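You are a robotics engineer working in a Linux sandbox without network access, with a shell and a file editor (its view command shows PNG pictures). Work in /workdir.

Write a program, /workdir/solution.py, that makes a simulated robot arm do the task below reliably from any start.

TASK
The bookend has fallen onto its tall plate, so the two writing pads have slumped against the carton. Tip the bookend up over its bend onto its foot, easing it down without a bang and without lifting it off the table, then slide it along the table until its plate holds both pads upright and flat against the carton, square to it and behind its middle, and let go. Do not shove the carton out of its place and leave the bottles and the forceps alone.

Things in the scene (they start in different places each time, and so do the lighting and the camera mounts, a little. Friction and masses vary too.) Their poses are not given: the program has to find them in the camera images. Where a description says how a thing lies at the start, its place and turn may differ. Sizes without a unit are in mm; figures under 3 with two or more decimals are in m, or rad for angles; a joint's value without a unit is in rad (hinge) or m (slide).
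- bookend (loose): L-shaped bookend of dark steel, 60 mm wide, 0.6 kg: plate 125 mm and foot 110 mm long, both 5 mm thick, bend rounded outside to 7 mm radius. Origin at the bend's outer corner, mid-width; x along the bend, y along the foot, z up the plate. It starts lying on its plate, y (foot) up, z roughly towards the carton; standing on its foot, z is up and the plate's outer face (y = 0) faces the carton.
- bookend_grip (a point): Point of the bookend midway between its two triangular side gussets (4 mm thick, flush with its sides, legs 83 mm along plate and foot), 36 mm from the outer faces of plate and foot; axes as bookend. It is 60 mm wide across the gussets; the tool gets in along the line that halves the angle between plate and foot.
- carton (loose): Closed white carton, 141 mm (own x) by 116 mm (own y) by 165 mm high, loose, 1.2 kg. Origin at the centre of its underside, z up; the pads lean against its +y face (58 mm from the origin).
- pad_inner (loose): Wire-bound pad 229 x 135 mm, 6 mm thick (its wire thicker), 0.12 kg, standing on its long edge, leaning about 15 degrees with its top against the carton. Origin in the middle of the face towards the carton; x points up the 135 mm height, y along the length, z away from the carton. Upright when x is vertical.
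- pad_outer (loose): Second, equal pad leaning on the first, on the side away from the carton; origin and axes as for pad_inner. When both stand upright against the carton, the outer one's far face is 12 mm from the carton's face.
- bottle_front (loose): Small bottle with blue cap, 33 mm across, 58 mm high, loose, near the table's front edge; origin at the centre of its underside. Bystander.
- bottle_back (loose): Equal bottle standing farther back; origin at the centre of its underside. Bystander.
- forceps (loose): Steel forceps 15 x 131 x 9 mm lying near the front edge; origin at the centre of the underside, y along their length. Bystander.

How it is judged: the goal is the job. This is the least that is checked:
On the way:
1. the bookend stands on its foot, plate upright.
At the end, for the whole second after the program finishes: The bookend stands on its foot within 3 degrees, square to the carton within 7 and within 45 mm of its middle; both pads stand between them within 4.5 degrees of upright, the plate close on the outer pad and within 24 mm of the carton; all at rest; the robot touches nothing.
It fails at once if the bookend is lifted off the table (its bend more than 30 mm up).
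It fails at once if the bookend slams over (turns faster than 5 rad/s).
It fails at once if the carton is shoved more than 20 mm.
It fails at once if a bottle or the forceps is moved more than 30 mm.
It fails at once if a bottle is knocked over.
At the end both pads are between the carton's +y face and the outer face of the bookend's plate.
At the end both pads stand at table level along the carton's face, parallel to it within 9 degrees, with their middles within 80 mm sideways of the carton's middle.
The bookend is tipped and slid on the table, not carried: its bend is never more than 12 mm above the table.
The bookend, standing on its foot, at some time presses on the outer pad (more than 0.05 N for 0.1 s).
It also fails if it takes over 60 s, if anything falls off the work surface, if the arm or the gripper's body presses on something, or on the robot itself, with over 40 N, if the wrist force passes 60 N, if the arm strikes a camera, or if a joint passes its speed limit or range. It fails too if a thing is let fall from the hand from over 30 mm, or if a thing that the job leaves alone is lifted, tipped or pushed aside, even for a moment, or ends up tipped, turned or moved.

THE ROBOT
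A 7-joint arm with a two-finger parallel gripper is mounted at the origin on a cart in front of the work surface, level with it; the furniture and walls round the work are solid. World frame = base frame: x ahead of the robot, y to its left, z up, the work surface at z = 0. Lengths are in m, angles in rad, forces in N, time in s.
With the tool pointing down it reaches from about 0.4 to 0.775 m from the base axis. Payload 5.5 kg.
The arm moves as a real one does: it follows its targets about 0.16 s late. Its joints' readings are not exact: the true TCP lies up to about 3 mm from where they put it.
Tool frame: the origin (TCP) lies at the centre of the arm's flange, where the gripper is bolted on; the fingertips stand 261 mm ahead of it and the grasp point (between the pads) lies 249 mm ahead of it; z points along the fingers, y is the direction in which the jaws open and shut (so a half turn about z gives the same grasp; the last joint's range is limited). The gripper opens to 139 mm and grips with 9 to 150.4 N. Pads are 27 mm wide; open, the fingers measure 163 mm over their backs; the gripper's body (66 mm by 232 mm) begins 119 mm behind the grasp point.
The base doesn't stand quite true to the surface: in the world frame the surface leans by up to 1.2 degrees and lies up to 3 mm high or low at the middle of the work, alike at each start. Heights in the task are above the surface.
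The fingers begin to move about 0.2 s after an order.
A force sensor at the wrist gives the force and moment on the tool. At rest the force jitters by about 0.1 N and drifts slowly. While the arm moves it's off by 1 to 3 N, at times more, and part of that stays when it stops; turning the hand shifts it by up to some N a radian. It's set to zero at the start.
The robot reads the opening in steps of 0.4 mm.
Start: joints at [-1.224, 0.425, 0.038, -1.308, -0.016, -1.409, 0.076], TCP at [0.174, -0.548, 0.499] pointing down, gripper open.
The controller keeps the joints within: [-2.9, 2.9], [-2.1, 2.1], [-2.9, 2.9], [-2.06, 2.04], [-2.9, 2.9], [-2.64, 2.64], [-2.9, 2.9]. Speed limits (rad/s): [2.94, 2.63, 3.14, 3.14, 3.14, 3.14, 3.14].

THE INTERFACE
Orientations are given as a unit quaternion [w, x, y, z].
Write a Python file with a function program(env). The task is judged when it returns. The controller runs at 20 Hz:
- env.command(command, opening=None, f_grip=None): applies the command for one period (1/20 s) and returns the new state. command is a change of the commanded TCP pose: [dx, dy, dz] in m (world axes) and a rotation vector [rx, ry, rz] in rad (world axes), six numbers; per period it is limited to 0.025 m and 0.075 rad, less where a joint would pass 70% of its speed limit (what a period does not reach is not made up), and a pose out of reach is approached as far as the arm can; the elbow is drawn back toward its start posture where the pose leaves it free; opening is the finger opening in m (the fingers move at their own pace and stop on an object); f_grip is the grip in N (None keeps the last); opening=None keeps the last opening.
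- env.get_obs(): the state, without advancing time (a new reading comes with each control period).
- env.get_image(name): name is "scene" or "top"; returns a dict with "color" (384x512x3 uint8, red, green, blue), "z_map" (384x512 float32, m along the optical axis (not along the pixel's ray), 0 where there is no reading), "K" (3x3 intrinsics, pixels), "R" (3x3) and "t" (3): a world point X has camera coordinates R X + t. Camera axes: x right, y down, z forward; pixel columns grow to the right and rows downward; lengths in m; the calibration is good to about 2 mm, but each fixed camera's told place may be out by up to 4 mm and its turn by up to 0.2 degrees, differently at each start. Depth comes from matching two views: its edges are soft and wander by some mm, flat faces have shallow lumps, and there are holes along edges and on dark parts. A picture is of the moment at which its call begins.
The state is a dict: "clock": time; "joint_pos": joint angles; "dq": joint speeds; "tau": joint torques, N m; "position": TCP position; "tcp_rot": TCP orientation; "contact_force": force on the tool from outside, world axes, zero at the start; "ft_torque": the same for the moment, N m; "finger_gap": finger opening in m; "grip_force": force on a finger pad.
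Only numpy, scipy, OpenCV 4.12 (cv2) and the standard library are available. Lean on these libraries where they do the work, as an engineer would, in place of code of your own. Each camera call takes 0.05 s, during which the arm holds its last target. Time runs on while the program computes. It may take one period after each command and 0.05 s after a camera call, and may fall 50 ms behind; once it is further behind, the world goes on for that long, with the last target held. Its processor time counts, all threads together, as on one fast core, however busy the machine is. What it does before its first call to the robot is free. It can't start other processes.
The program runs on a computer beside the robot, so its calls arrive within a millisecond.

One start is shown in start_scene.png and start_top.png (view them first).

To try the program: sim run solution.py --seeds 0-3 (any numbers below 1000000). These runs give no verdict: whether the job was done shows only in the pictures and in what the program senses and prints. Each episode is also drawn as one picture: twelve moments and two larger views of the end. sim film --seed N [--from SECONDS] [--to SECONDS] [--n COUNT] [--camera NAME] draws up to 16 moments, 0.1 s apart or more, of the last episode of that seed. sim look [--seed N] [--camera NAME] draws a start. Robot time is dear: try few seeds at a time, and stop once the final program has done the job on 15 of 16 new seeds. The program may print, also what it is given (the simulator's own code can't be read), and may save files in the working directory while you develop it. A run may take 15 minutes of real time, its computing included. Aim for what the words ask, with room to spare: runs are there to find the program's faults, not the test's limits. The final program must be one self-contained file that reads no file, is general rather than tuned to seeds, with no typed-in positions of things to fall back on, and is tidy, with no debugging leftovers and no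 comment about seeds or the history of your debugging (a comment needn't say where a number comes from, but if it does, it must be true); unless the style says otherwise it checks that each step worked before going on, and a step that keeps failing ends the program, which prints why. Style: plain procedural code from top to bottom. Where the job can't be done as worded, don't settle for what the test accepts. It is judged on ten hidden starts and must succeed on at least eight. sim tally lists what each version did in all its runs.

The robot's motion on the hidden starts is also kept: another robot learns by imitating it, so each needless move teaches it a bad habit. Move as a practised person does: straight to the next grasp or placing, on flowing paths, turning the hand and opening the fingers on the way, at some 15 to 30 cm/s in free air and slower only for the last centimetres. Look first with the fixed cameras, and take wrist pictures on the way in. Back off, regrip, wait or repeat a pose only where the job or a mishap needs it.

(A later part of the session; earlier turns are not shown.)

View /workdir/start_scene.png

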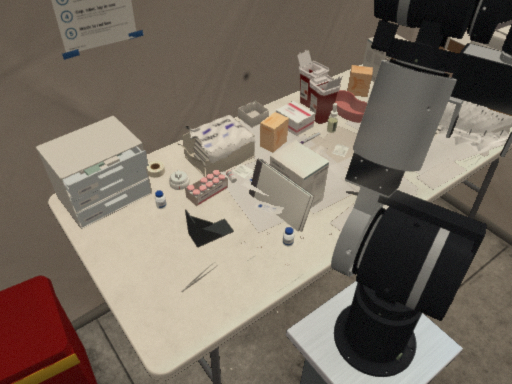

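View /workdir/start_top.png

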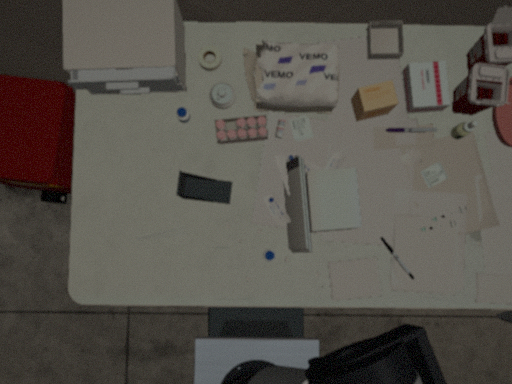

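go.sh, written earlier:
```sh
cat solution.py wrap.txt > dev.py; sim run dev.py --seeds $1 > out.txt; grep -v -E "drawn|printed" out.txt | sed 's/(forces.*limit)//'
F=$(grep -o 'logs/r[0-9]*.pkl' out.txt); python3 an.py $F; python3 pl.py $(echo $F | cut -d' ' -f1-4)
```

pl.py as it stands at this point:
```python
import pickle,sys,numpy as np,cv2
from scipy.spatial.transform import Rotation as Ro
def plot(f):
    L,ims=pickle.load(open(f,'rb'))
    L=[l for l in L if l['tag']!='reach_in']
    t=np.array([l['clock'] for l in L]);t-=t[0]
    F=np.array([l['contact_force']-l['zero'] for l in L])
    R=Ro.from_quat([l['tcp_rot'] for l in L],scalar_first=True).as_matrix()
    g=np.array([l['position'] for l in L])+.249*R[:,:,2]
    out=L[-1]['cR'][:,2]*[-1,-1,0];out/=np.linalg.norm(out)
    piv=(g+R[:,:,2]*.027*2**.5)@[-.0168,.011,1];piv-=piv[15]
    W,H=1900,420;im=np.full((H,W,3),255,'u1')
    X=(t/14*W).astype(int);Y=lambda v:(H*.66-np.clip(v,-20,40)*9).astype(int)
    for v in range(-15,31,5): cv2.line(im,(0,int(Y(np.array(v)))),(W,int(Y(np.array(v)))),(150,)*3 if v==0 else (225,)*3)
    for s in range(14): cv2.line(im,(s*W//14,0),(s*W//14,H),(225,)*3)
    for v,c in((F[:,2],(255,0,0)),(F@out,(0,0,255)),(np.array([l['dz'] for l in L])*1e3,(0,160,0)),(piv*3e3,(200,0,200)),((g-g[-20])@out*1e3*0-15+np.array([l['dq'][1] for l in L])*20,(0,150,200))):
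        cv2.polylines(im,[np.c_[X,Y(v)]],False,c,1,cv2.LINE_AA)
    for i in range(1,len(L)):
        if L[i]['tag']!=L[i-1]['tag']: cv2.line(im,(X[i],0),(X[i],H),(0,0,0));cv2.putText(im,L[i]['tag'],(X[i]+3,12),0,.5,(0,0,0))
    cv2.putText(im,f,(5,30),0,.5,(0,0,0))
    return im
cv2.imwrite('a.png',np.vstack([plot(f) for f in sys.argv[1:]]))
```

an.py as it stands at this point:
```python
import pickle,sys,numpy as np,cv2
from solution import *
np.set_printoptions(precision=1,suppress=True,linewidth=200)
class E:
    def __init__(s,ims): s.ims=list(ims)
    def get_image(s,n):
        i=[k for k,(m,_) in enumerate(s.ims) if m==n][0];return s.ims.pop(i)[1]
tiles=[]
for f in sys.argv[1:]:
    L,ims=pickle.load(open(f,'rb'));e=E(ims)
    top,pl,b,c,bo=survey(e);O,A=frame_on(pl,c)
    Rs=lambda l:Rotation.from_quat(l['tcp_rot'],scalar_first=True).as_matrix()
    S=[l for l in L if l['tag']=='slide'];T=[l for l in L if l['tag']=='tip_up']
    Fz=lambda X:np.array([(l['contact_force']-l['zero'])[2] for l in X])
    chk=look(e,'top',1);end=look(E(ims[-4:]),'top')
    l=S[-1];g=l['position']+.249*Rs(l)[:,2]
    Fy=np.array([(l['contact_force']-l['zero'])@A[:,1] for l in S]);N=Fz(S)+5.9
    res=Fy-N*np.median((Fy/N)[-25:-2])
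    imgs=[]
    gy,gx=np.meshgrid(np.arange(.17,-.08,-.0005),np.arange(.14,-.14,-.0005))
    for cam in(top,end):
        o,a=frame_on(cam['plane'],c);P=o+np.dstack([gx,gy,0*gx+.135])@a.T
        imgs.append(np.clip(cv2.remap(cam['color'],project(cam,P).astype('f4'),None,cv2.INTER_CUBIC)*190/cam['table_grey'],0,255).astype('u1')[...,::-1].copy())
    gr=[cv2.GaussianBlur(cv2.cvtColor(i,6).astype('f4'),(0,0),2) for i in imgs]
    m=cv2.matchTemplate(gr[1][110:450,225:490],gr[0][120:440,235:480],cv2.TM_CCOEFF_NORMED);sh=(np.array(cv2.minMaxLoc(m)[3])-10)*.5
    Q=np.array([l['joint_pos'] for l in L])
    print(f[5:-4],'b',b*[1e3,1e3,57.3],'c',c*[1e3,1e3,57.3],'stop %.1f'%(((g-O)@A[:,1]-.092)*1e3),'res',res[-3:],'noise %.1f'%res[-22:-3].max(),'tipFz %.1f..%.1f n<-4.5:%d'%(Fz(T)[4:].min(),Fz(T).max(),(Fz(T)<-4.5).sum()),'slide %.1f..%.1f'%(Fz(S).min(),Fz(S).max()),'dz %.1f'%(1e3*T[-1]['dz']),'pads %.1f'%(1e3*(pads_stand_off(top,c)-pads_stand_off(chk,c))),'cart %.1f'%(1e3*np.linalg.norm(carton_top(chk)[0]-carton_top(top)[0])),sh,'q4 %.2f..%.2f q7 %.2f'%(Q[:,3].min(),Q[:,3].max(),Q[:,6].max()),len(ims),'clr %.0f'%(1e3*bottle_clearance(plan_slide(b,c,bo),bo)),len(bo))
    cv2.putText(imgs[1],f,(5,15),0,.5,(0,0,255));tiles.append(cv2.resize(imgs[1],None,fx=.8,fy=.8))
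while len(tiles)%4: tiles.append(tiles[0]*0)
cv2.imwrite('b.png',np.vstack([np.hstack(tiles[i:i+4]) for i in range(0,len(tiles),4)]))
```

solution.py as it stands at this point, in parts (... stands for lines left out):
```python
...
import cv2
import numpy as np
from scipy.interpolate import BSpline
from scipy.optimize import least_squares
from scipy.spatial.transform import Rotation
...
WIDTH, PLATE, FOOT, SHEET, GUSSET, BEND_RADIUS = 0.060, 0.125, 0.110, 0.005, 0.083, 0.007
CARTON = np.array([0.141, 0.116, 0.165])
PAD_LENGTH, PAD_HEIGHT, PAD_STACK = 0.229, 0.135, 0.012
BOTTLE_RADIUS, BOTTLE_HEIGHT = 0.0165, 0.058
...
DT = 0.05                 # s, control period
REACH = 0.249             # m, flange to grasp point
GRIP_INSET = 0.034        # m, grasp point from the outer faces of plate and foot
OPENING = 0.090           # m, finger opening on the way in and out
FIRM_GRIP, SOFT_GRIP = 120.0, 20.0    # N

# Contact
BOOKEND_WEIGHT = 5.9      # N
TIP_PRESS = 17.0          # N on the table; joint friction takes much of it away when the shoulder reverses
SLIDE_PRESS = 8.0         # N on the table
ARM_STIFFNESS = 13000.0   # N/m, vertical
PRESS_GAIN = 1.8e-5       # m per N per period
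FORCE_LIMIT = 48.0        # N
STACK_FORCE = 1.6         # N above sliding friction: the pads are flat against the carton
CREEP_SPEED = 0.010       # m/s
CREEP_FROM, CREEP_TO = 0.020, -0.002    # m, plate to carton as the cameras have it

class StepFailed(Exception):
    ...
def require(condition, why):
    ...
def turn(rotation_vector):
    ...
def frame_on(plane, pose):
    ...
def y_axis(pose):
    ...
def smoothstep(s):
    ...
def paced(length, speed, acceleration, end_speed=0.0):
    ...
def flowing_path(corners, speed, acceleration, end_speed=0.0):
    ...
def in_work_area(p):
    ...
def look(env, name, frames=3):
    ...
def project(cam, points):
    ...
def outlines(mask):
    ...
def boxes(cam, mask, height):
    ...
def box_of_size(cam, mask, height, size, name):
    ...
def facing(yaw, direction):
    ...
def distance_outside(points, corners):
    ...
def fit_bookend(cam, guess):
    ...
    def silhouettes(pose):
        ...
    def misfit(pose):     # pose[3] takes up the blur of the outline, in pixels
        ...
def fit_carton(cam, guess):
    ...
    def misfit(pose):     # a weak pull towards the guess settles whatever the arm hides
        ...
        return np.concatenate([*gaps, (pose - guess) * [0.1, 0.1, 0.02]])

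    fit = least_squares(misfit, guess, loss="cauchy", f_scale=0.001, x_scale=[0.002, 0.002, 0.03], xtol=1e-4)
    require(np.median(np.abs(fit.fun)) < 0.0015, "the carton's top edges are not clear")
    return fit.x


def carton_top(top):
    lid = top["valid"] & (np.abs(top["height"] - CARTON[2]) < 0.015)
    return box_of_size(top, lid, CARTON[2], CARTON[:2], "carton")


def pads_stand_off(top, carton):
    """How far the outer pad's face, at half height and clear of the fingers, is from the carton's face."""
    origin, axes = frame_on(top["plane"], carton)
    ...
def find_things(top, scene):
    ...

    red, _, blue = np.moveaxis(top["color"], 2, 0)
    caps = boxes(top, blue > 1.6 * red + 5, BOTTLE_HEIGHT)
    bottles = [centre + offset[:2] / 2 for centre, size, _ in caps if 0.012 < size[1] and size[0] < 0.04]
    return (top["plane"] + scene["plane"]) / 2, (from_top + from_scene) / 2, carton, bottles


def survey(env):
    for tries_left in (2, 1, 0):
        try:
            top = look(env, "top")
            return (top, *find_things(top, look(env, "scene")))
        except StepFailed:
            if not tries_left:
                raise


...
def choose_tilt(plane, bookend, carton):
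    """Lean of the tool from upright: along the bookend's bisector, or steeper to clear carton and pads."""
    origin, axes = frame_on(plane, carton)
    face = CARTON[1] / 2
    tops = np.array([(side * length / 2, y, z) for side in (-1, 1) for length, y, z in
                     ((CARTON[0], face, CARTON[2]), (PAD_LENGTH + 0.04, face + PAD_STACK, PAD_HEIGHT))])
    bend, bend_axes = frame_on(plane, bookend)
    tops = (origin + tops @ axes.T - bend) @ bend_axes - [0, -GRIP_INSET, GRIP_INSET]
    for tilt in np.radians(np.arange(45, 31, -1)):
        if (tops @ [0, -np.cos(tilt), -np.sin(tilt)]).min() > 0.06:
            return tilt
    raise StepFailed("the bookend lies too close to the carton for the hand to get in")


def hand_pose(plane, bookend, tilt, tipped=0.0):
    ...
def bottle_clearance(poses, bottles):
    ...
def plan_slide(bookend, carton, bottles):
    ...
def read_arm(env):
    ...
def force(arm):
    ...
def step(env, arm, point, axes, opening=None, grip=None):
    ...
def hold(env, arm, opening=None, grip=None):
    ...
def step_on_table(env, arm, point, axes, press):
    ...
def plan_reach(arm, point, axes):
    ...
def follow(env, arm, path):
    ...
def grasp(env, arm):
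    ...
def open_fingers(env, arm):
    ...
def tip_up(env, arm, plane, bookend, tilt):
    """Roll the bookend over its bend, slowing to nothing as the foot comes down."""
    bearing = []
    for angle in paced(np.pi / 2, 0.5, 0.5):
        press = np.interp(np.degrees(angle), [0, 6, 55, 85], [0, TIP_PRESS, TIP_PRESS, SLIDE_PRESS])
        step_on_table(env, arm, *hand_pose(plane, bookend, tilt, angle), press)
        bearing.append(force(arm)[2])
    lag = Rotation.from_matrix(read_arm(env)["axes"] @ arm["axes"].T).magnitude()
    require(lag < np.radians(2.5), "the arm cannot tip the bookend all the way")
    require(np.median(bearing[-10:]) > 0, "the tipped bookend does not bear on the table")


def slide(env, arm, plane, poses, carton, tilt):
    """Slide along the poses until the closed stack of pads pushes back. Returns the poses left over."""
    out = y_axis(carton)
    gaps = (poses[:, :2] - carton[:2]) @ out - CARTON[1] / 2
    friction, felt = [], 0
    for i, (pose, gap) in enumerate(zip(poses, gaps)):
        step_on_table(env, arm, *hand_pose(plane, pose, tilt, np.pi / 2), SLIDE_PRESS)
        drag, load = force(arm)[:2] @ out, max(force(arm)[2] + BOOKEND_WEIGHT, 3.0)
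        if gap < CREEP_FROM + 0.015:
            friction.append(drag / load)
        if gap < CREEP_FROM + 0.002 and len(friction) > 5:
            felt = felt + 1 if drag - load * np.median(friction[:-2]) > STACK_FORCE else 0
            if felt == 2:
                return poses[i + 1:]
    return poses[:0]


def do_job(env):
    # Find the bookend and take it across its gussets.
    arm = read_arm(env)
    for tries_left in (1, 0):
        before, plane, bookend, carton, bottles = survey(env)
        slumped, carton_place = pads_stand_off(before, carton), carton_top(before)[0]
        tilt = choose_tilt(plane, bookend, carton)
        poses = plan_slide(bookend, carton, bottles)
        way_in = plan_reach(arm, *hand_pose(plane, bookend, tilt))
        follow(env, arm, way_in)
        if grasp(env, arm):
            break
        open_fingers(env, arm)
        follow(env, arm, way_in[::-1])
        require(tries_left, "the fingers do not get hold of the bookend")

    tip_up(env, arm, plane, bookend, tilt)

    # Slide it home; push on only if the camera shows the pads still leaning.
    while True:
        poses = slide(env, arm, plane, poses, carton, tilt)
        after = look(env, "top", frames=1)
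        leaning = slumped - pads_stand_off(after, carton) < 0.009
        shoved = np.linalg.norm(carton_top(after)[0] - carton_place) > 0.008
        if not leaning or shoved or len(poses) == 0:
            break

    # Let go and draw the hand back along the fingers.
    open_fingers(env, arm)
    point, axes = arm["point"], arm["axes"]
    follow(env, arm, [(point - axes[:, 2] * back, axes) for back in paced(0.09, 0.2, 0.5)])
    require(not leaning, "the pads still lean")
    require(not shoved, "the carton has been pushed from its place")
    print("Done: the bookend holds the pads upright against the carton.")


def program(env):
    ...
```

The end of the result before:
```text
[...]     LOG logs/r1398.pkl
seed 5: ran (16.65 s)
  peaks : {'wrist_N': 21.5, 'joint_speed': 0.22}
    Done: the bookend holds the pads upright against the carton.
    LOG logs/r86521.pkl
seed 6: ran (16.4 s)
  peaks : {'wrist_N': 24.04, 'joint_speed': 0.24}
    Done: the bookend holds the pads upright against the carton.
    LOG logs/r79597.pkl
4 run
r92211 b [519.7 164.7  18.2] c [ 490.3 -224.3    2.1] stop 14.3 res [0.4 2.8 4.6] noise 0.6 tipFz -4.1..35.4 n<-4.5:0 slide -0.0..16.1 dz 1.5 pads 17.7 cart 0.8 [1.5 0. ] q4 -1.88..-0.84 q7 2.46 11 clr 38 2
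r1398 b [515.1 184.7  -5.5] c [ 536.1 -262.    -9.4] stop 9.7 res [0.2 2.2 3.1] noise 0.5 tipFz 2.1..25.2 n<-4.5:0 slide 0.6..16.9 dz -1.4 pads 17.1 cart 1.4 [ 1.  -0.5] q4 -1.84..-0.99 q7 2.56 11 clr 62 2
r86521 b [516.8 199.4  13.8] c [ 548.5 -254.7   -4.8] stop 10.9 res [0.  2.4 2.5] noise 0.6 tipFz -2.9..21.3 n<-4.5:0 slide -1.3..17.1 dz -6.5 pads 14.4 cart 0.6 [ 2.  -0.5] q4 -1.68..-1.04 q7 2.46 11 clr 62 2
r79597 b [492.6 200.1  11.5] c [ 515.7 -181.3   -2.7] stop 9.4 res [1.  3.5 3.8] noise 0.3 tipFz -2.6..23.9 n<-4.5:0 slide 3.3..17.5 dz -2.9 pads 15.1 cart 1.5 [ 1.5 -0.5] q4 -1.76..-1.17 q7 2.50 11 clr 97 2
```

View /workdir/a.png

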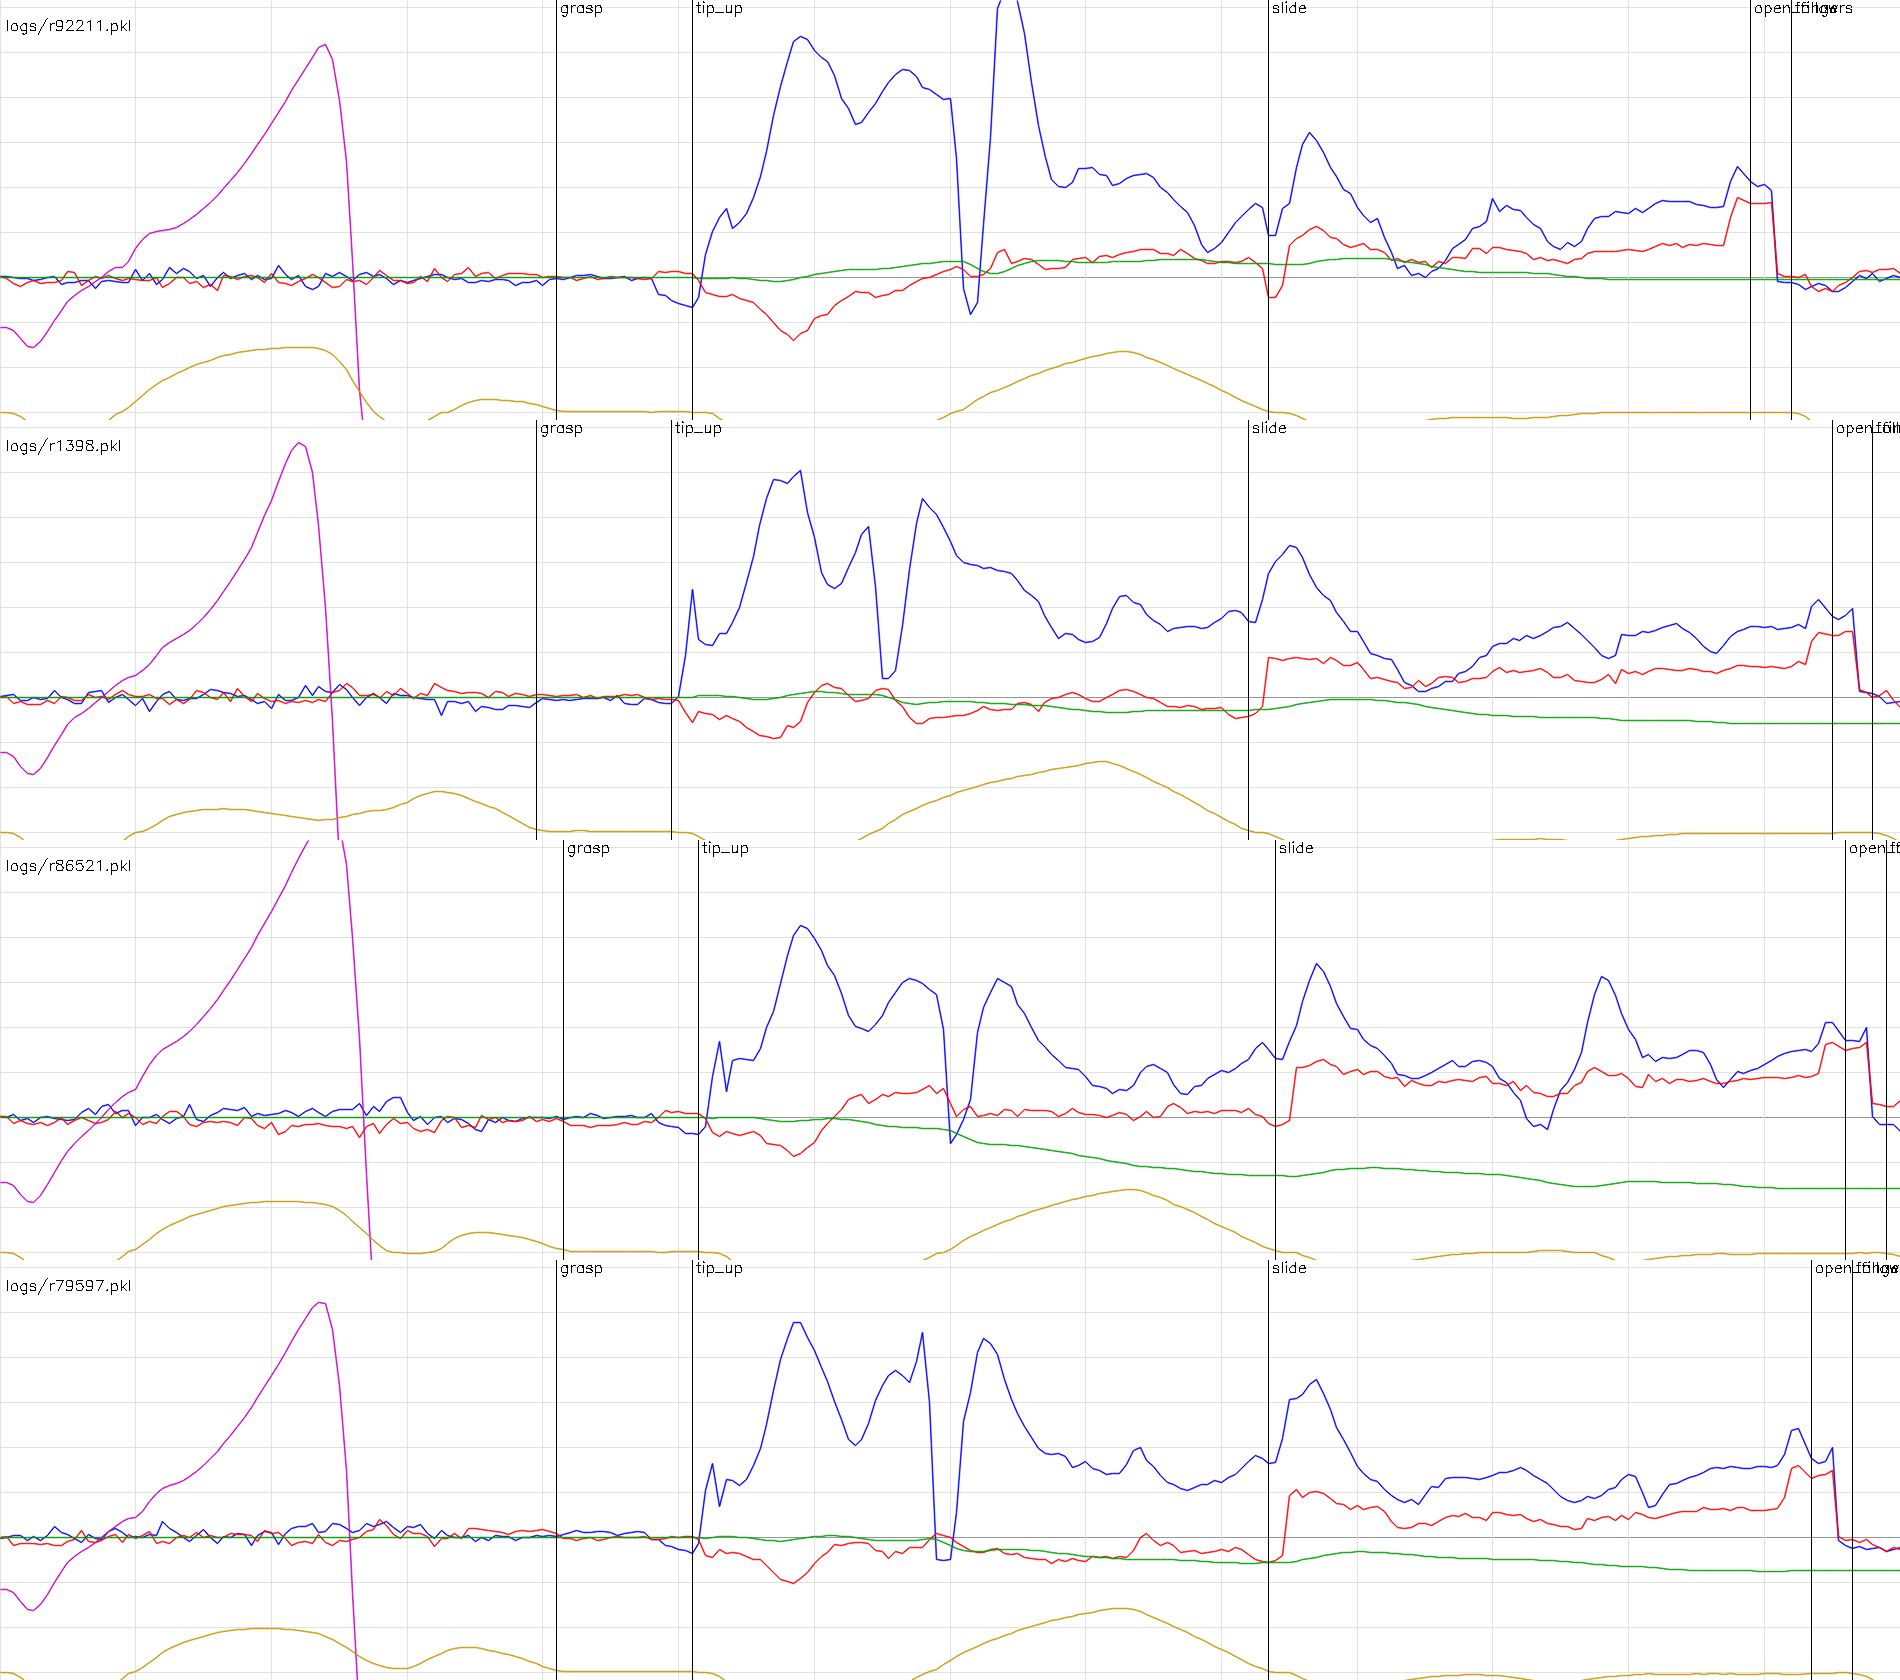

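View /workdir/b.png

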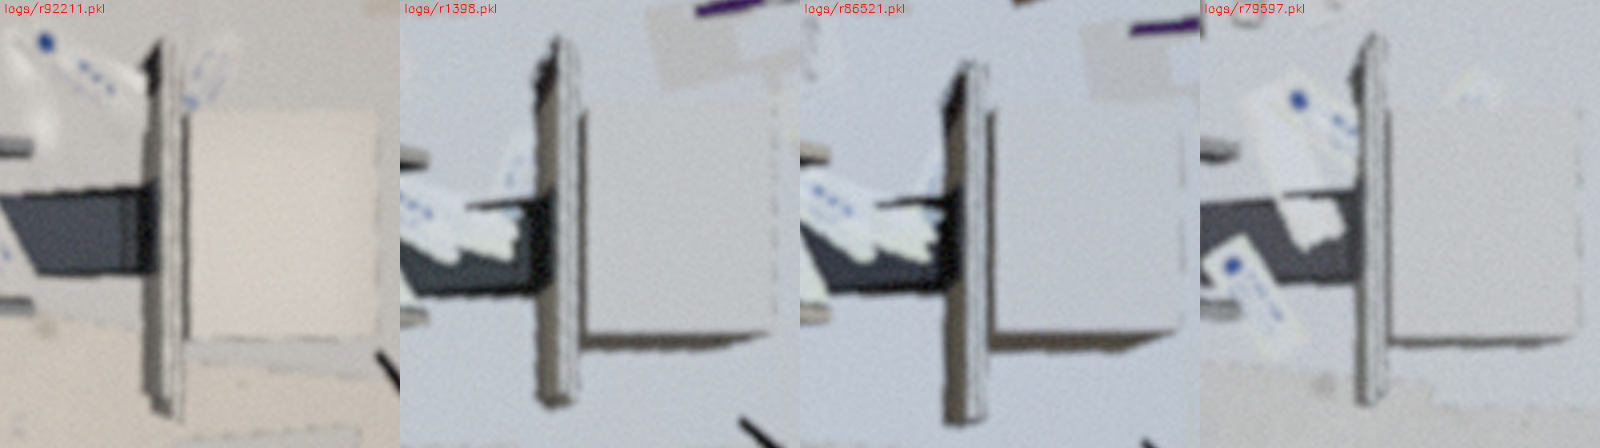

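```bash
cd /workdir; cat > rv.py <<'E'
import pickle,sys,numpy as np
from scipy.spatial.transform import Rotation as Ro
np.set_printoptions(precision=1,suppress=True,linewidth=220,formatter={'float':lambda v:'%6.1f'%v})
for f in sys.argv[1:]:
    L=[l for l in pickle.load(open(f,'rb'))[0] if l['tag']=='tip_up']
    dq=np.array([l['dq'] for l in L]);i=next(i for i in range(15,len(L)) if dq[i,1]>-.004);s=slice(i-8,i+12)
    R=Ro.from_quat([l['tcp_rot'] for l in L],scalar_first=True).as_matrix()
    piv=(np.array([l['position'] for l in L])+(.249+.027*2**.5)*R[:,:,2])@[-.0168,.011,1]
    print(f,i);print(' dq2',dq[s,1]*100);print(' Fz ',np.array([(l['contact_force']-l['zero'])[2] for l in L])[s]);print(' dz ',np.array([l['dz'] for l in L])[s]*1e3);print(' piv',(piv[s]-piv[i])*1e4)
E
python3 rv.py logs/r*.pkl
```

```text
logs/r1398.pkl 30
 dq2 [ -16.4  -14.5  -12.2   -9.9   -7.5   -5.3   -3.2   -1.0    0.2    1.9    4.7    7.2    9.7   11.5   13.2   14.8   16.4   17.8   19.3   20.6]
 Fz  [  13.9   12.6   12.1   12.6   14.4   16.1   18.1   18.9   12.3    2.1    2.1    2.9    7.9   14.2   19.3   22.1   21.1   20.3   18.9   17.3]
 dz  [   0.6    0.6    0.5    0.4    0.3    0.3    0.3    0.3    0.3    0.2   -0.0   -0.3   -0.6   -0.7   -0.8   -0.7   -0.6   -0.6   -0.5   -0.5]
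 piv [   0.1    0.3    0.4    0.3    0.2    0.0   -0.2   -0.3    0.0    1.1    1.0    0.7    0.1   -0.6   -1.1   -1.5   -1.7   -1.9   -2.1   -2.2]
logs/r35942.pkl 30
 dq2 [ -17.5  -16.1  -14.4  -12.2   -9.8   -7.5   -5.0   -2.7   -0.4    0.6    2.8    5.5    8.3   10.8   12.9   14.5   16.1   17.6   19.1   20.8]
 Fz  [  16.6   11.3    8.3    6.1    4.5    5.3    6.4    7.4    7.5   -1.1   -4.9   -4.4   -4.4   -4.7   -2.4    7.6   10.7   13.3   13.8   12.2]
 dz  [  -1.4   -1.3   -1.4   -1.4   -1.6   -1.7   -1.9   -2.0   -2.1   -2.2   -2.4   -2.7   -3.0   -3.3   -3.6   -3.9   -4.0   -4.0   -4.1   -4.1]
 piv [   3.7    3.5    3.2    2.9    2.5    1.9    1.3    0.7    0.0    0.4    1.4    1.7    1.6    0.2   -2.4   -4.2   -5.1   -5.9   -6.6   -7.1]
logs/r62039.pkl 34
 dq2 [ -15.7  -13.6  -11.5   -9.3   -7.6   -5.5   -3.2   -1.1    0.2    1.8    4.3    7.0    9.5   11.6   13.4   15.0   16.6   18.4   19.9   21.2]
 Fz  [   4.6    4.8    5.3    6.6   14.4   15.7   13.3   12.4    6.2   -3.0   -4.1   -4.5   -3.6    0.4    5.6    9.4   11.2   12.0   12.3   12.1]
 dz  [  -1.6   -1.8   -1.9   -2.1   -2.2   -2.2   -2.2   -2.2   -2.2   -2.3   -2.6   -2.9   -3.2   -3.5   -3.7   -3.8   -3.9   -3.9   -4.0   -4.0]
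 piv [   5.9    5.2    4.5    3.6    2.4    1.5    0.9    0.3    0.0    0.8    0.9    0.3   -1.1   -2.8   -4.1   -5.2   -6.1   -6.9   -7.7   -8.3]
logs/r79597.pkl 35
 dq2 [ -14.5  -12.5  -10.7   -9.0   -7.1   -5.0   -3.2   -1.4    0.3    1.5    4.1    6.7    8.9   11.0   12.6   14.2   15.7   17.4   18.9   20.2]
 Fz  [  15.2   16.9   17.9   18.6   18.0   17.2   19.6   22.8   15.0   -2.4   -2.6   -2.4    2.8   12.9   16.1   20.5   22.1   21.6   20.3   17.5]
 dz  [  -0.4   -0.4   -0.4   -0.4   -0.4   -0.3   -0.3   -0.3   -0.2   -0.2   -0.6   -0.9   -1.3   -1.5   -1.6   -1.6   -1.6   -1.5   -1.4   -1.3]
 piv [   1.8    1.5    1.2    1.0    0.9    0.7    0.4   -0.2    0.0    1.1    1.0    0.7   -0.2   -1.2   -1.8   -2.5   -2.9   -3.3   -3.7   -4.0]
logs/r86521.pkl 36
 dq2 [ -13.7  -11.9  -10.1   -8.3   -6.5   -4.6   -2.8   -1.0   -0.0    1.4    3.9    6.3    8.6   10.5   12.2   13.8   15.3   16.8   18.2   19.6]
 Fz  [  12.7   13.8   15.0   15.4   15.2   14.8   14.2   13.6    9.7   -2.9   -1.9   -0.3    1.9    9.4   12.2   13.8   15.4   15.0   14.5   12.5]
 dz  [  -1.0   -1.1   -1.1   -1.2   -1.2   -1.2   -1.3   -1.3   -1.4   -1.5   -1.9   -2.2   -2.5   -2.8   -2.9   -3.0   -3.1   -3.1   -3.1   -3.2]
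 piv [   5.8    5.0    4.3    3.6    2.9    2.2    1.4    0.7    0.0    0.5   -0.4   -1.6   -2.8   -4.5   -6.1   -7.3   -8.5   -9.7  -10.8  -11.9]
logs/r92211.pkl 39
 dq2 [ -13.7  -12.2  -10.3   -8.5   -6.6   -4.7   -2.8   -0.9    0.2    1.7    4.2    6.8    8.9   10.7   12.2   13.8   15.4   17.1   18.7   20.2]
 Fz  [  23.1   23.0   22.3   21.1   20.9   20.3   19.8   19.9   13.2   -1.3   -4.1   -2.9    5.9   15.5   29.8   31.9   35.4   30.7   27.1   21.6]
 dz  [   1.2    1.3    1.4    1.5    1.6    1.6    1.7    1.7    1.8    1.7    1.4    1.0    0.7    0.5    0.4    0.7    0.9    1.3    1.5    1.7]
 piv [  -5.6   -4.9   -4.2   -3.5   -2.7   -2.1   -1.4   -0.9    0.0    1.8    2.8    2.9    2.5    2.2    1.7    1.9    1.9    2.4    2.8    3.3]
```

```bash
cd /workdir; python3 - <<'E'
s=open('solution.py').read()
def rep(a,b):
    global s
    assert s.count(a)==1,a
    s=s.replace(a,b)
rep('''TIP_PRESS = 17.0          # N on the table; joint friction takes much of it away when the shoulder reverses
SLIDE_PRESS = 8.0         # N on the table
''','''TIP_PRESS = 13.0          # N, with which the hand holds the bend down on the table
SLIDE_PRESS = 8.0         # N, the same for the foot
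SHOULDER_SLACK = 0.0012   # m, by which friction lifts the hand when the shoulder joint turns back
''')
rep('''    bearing = []
    for angle in paced(np.pi / 2, 0.5, 0.5):
''','''    bearing, raising, slack = [], False, 0.0
    for angle in paced(np.pi / 2, 0.5, 0.5):
        # The shoulder first raises the arm, then lowers it; take up its slack just ahead of the turn.
        shoulder_speed = arm["obs"]["dq"][1]
        raising = raising or shoulder_speed < -0.08
        if raising:
            due = max(slack, np.interp(shoulder_speed, [-0.055, -0.015], [0, SHOULDER_SLACK]))
            arm["rise"] -= due - slack
            slack = due
''')
rep('''            if felt == 2:
''','''            if felt == 2:     # stop where the lagging arm is now, not where it has been sent
                step_on_table(env, arm, *hand_pose(plane, poses[i - 2], tilt, np.pi / 2), SLIDE_PRESS)
''')
open('solution.py','w').write(s)
E
sed -i "s/!='reach_in'/!='follow'/" pl.py; sed -i "s/S=\[l for l in L if l\['tag'\]=='slide'\]/S=[l for l in L if l['tag']=='slide'][:-1]/" an.py; sh go.sh 10-13;  python3 rv.py $(grep -o 'logs/r[0-9]*.pkl' out.txt)
```

View /workdir/a.png

View /workdir/b.png

```text
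seed 10: ran (16.65 s)
  peaks : {'wrist_N': 22.45, 'joint_speed': 0.23}
    Done: the bookend holds the pads upright against the carton.
    LOG logs/r56104.pkl
seed 11: ran (15.8 s)
  peaks : {'wrist_N': 18.74, 'joint_speed': 0.22}
    Done: the bookend holds the pads upright against the carton.
    LOG logs/r9414.pkl
seed 12: ran (15.75 s)
  peaks : {'wrist_N': 20.93, 'joint_speed': 0.27}
    Done: the bookend holds the pads upright against the carton.
    LOG logs/r80564.pkl
seed 13: ran (16.22 s, 0.07 s of it while the program computed)
  peaks : {'wrist_N': 18.8, 'joint_speed': 0.28}
    Done: the bookend holds the pads upright against the carton.
    LOG logs/r81688.pkl
4 run
r56104 b [528.7 181.8  17.3] c [ 530.5 -250.    -8.2] stop 11.2 res [0.2 3.7 4.1] noise 0.2 tipFz 0.2..22.0 n<-4.5:0 slide 3.5..18.1 dz -3.4 pads 15.8 cart 2.1 [1. 0.] q4 -1.66..-0.85 q7 2.43 11 clr 102 2
r9414 b [527.1 141.9  11.3] c [ 491.9 -218.2  -10.7] stop 13.2 res [0.2 2.8 3. ] noise 0.3 tipFz -0.6..19.8 n<-4.5:0 slide 2.3..16.8 dz -4.3 pads 18.6 cart 1.4 [ 1.  -0.5] q4 -1.70..-0.94 q7 2.46 11 clr 60 2
r80564 b [496.  141.7  -2.1] c [ 501.2 -187.1   -7. ] stop 9.7 res [1.  3.5 3.6] noise 0.2 tipFz 1.8..20.5 n<-4.5:0 slide 4.1..16.0 dz -2.2 pads 15.5 cart 1.8 [1. 0.] q4 -1.85..-1.24 q7 2.56 11 clr 40 2
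r81688 b [498.1 155.5  -3.9] c [ 565.7 -274.3   -5.6] stop 13.9 res [0.  2.1 2.9] noise 0.3 tipFz 0.4..18.5 n<-4.5:0 slide 4.7..15.2 dz -5.6 pads 17.9 cart 2.1 [ 1.  -0.5] q4 -1.86..-1.17 q7 2.57 11 clr 92 2
logs/r56104.pkl 38
 dq2 [ -13.9  -12.2  -10.5   -8.6   -6.9   -5.0   -3.1   -1.2    0.1    1.6    4.0    6.1    8.0    9.6   11.2   12.9   14.7   16.3   18.0   19.4]
 Fz  [  12.2   12.4   11.8   11.0   10.7   10.7   10.4   11.6   12.5    0.2    2.3    5.2   11.2   21.1   18.3   22.0   21.5   16.9   13.1   10.5]
 dz  [  -0.9   -0.9   -0.9   -0.9   -0.9   -1.0   -1.2   -1.8   -2.3   -2.3   -2.5   -2.7   -2.9   -2.9   -2.8   -2.7   -2.5   -2.3   -2.3   -2.3]
 piv [   1.4    1.2    1.1    1.0    0.9    0.7    0.6    0.3    0.0    0.6    0.2   -0.3   -0.9   -1.8   -2.0   -2.5   -2.9   -3.0   -3.2   -3.4]
logs/r9414.pkl 37
 dq2 [ -14.4  -12.6  -11.0   -9.1   -7.3   -5.4   -3.6   -1.6    0.1    1.1    3.6    5.9    7.7    9.4   11.3   13.0   14.6   16.2   17.8   19.3]
 Fz  [  10.4   11.7   12.3   11.7   11.2   10.7   10.1    9.8   11.9    1.2   -0.6    2.8   15.6   16.2   16.5   19.8   16.1   13.8   11.3    9.1]
 dz  [  -1.2   -1.2   -1.2   -1.2   -1.3   -1.3   -1.4   -2.0   -2.6   -2.7   -2.9   -3.1   -3.3   -3.2   -3.2   -3.1   -3.0   -3.0   -2.9   -3.0]
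 piv [   2.8    2.5    2.2    1.9    1.5    1.3    0.9    0.6    0.0    0.4    0.1   -0.9   -2.5   -3.1   -3.7   -4.6   -5.1   -5.6   -6.1   -6.6]
logs/r80564.pkl 33
 dq2 [ -15.6  -13.5  -11.6   -9.6   -7.3   -5.1   -3.0   -0.7    0.5    2.7    5.6    8.0    9.9   11.6   13.6   15.3   16.8   18.5   20.0   21.4]
 Fz  [   6.4    9.2   18.3   16.9   16.6   16.3   14.7   14.2    6.7    1.8    5.8   14.7   20.3   20.2   20.5   17.7   15.3   12.3    9.0    8.1]
 dz  [  -0.1   -0.3   -0.3   -0.2   -0.2   -0.1   -0.2   -0.8   -1.2   -1.3   -1.5   -1.6   -1.6   -1.5   -1.3   -1.2   -1.1   -1.1   -1.1   -1.2]
 piv [   0.4    0.2   -0.6   -0.5   -0.5   -0.5   -0.4   -0.4    0.0    0.5   -0.1   -0.8   -1.4   -1.6   -1.8   -1.9   -1.9   -2.0   -2.1   -2.3]
logs/r81688.pkl 31
 dq2 [ -18.0  -16.1  -13.9  -11.4   -9.2   -6.9   -4.8   -2.6   -0.3    0.8    3.3    6.1    8.2   10.3   12.1   13.8   15.6   17.1   18.7   20.2]
 Fz  [   6.5    9.4    7.5    7.8    8.3    9.0    9.8   10.2   12.0    3.8    2.3    6.5   16.9   17.8   18.5   17.1   14.1   11.0    8.0    6.8]
 dz  [  -0.4   -0.5   -0.6   -0.7   -0.7   -0.8   -0.9   -1.2   -1.9   -2.2   -2.4   -2.6   -2.7   -2.6   -2.5   -2.4   -2.4   -2.4   -2.4   -2.5]
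 piv [   2.5    2.1    2.0    1.8    1.5    1.1    0.8    0.4    0.0    0.1   -0.2   -0.9   -2.1   -2.7   -3.4   -4.0   -4.5   -5.1   -5.6   -6.3]
```

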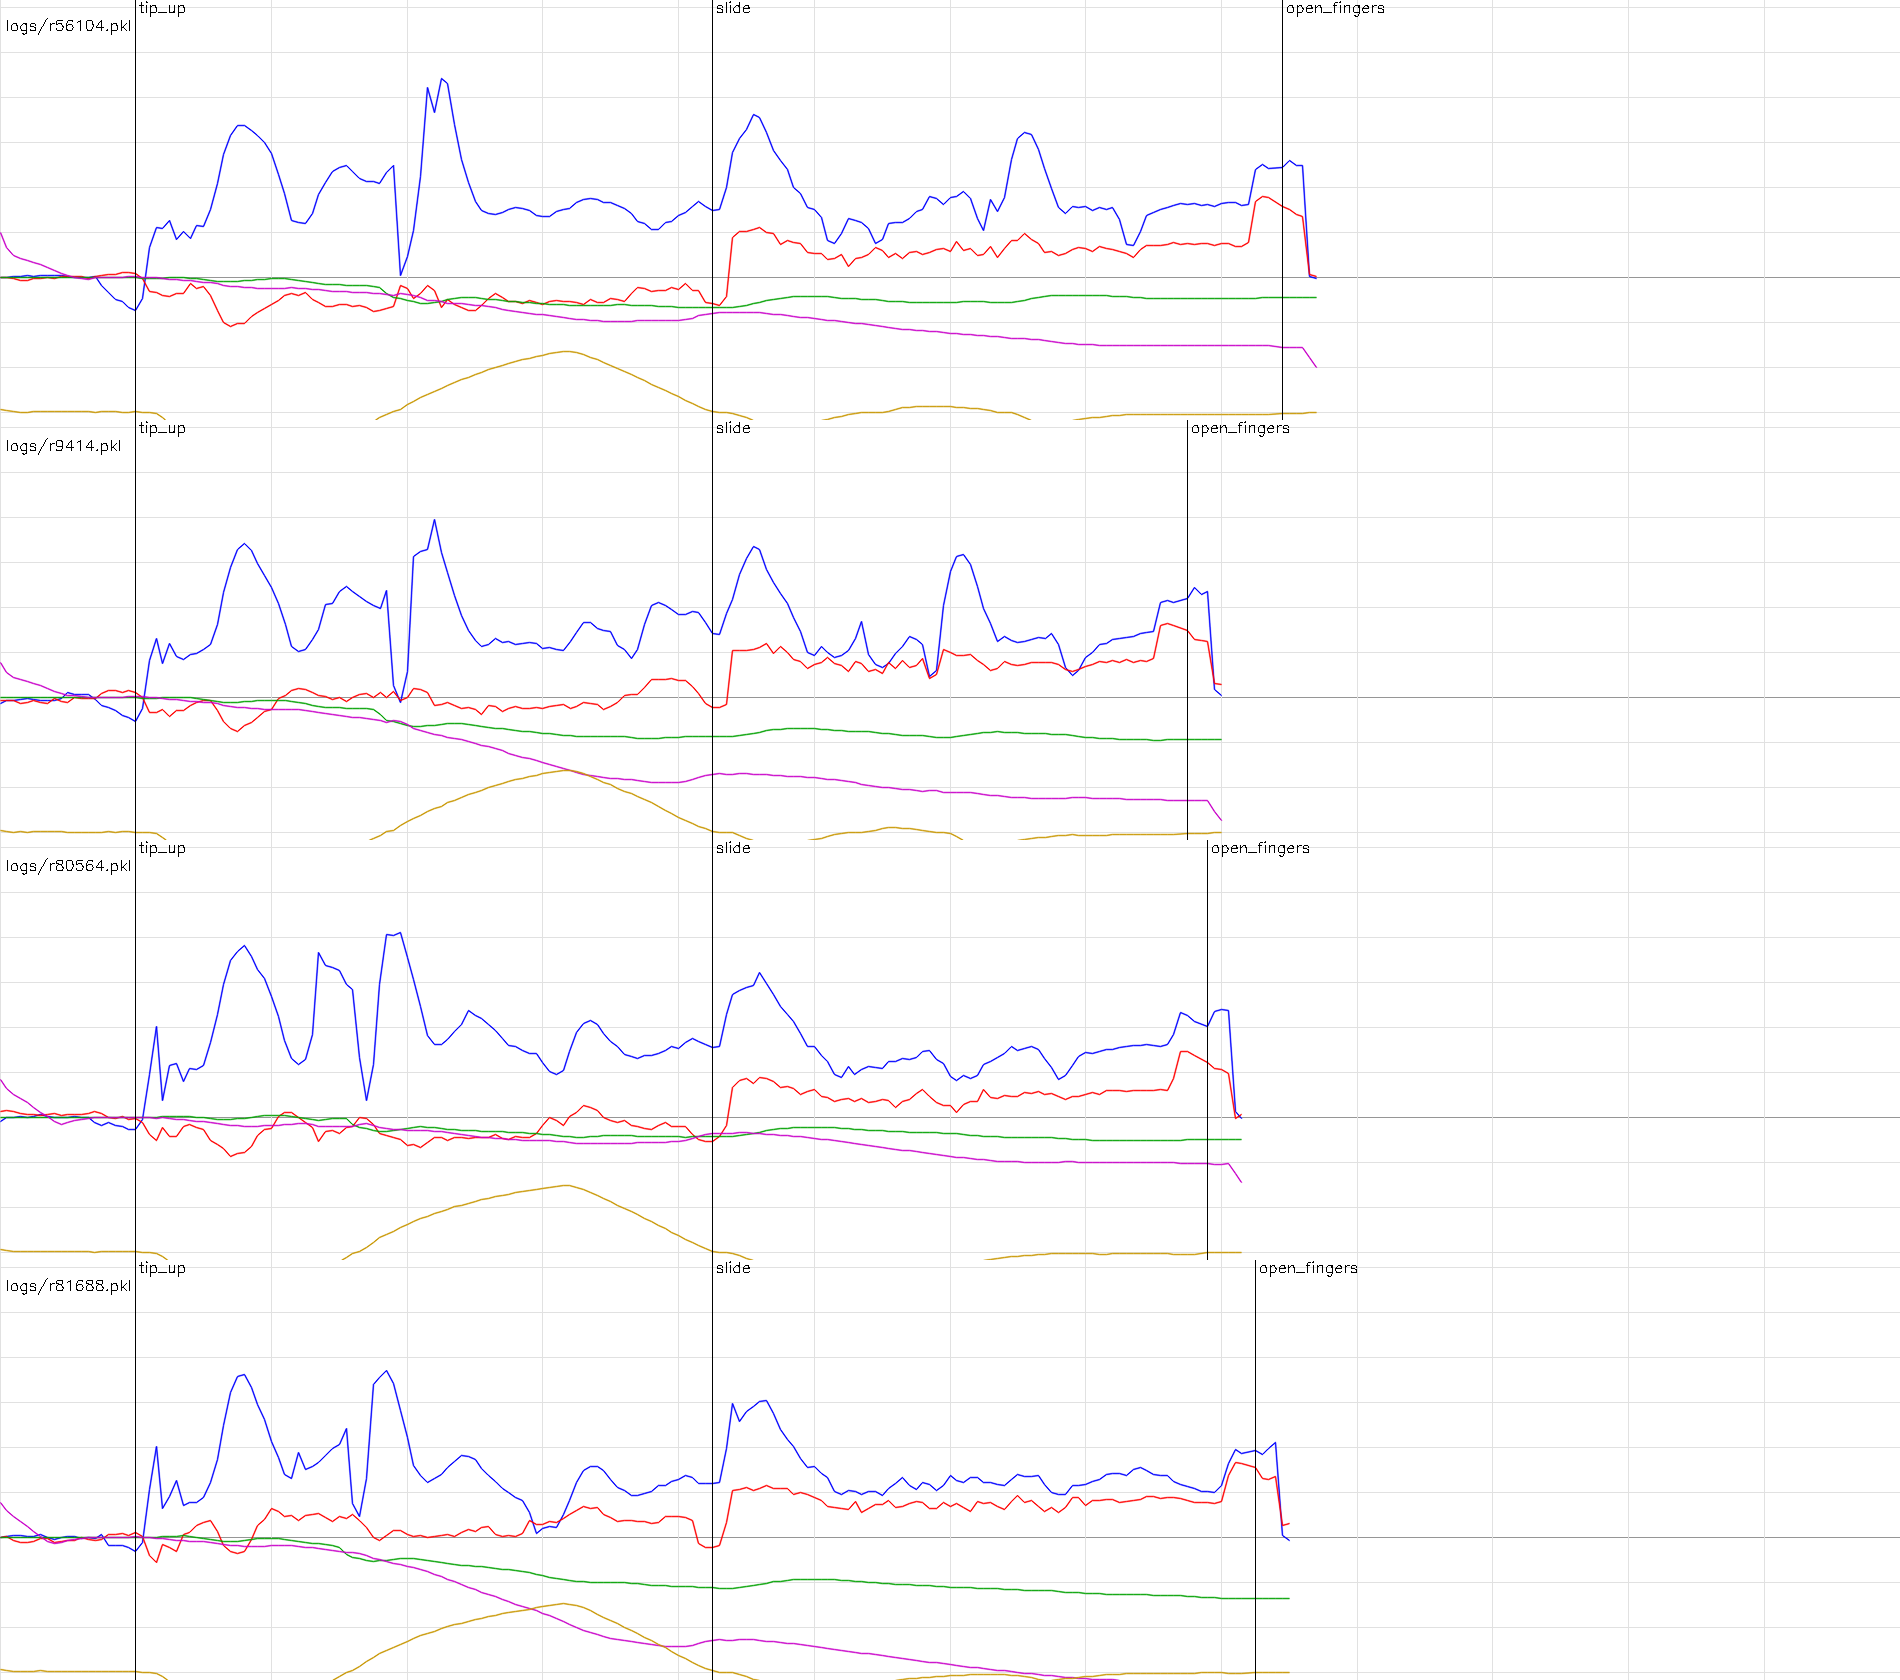

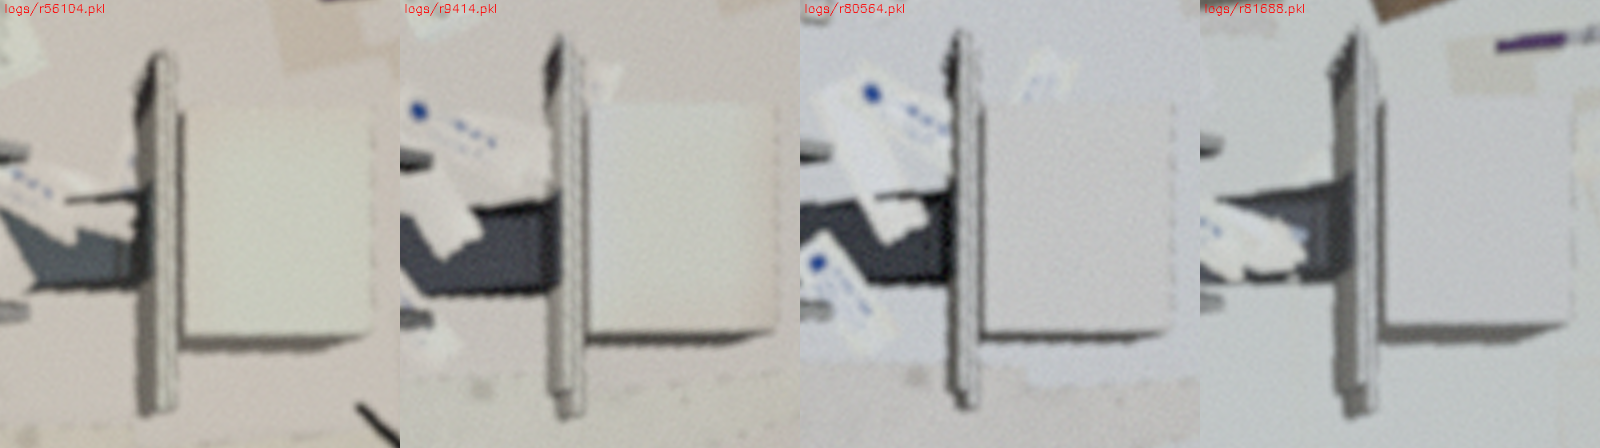

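```bash
cd /workdir; python3 - <<'E'
s=open('solution.py').read()
def rep(a,b):
    global s
    assert s.count(a)==1,a
    s=s.replace(a,b)
rep('''        if (tops @ [0, -np.cos(tilt), -np.sin(tilt)]).min() > 0.06:
            return tilt
    raise StepFailed("the bookend lies too close to the carton for the hand to get in")
''','''        room = (tops @ [0, -np.cos(tilt), -np.sin(tilt)]).min()     # from the tool's axis
        if room > 0.06:
            break
    require(room > 0.04, "the bookend lies too close to the carton for the hand to get in")
    return tilt
''')
rep('''    while True:
        poses = slide(env, arm, plane, poses, carton, tilt)
        after = look(env, "top", frames=1)
        leaning = slumped - pads_stand_off(after, carton) < 0.009
        shoved = np.linalg.norm(carton_top(after)[0] - carton_place) > 0.008
        if not leaning or shoved or len(poses) == 0:
            break
''','''    upright = False
    while len(poses) and not upright:
        poses = slide(env, arm, plane, poses, carton, tilt)
        after = look(env, "top", frames=1)
        moved_in = pads_stand_off(before, carton) - pads_stand_off(after, carton)
        upright = moved_in > 0.009 if np.isfinite(moved_in) else len(poses) > 0
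''')
rep('''        slumped, carton_place = pads_stand_off(before, carton), carton_top(before)[0]
''','')
rep('''    require(not leaning, "the pads still lean")
    require(not shoved, "the carton has been pushed from its place")
''','''    require(upright, "the pads still lean")
    require(np.linalg.norm(carton_top(after)[0] - carton_top(before)[0]) < 0.008,
            "the carton has been pushed from its place")
''')
rep('''                step_on_table(env, arm, *hand_pose(plane, poses[i - 2], tilt''','''                step_on_table(env, arm, *hand_pose(plane, poses[i - 2], tilt''')
rep('''def survey(env):
''','''def survey(env):
    """Top view and what find_things makes of both cameras, looking again if that fails."""
''')
rep('''def carton_top(top):
''','''def carton_top(top):
    """Rough centre and yaw of the carton from the depth of its top face."""
''')
open('solution.py','w').write(s)
E
cat solution.py > fault.py; cat >> fault.py <<'E'

_g, _n = grasp, []
def grasp(env, arm):
    ok = _g(env, arm); _n.append(1); print('grasp', ok); return ok and len(_n) > 1
def choose_tilt(*a): return np.radians(33)
E
cat wrap.txt >> fault.py; sim run fault.py --seeds 1-1; python3 pl.py logs/r35942.pkl
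```

```text
seed 1: ran (26.0 s)
  peaks (forces smoothed over 0.04 s; joint_speed as a share of its limit): {'wrist_N': 18.82, 'joint_speed': 0.26}
  printed:
    grasp True
    grasp True
    Done: the bookend holds the pads upright against the carton.
    LOG logs/r35942.pkl
seed 1 drawn, picture: /workdir/pics/film_22_1.png
1 run
```

View /workdir/pics/film_22_1.png

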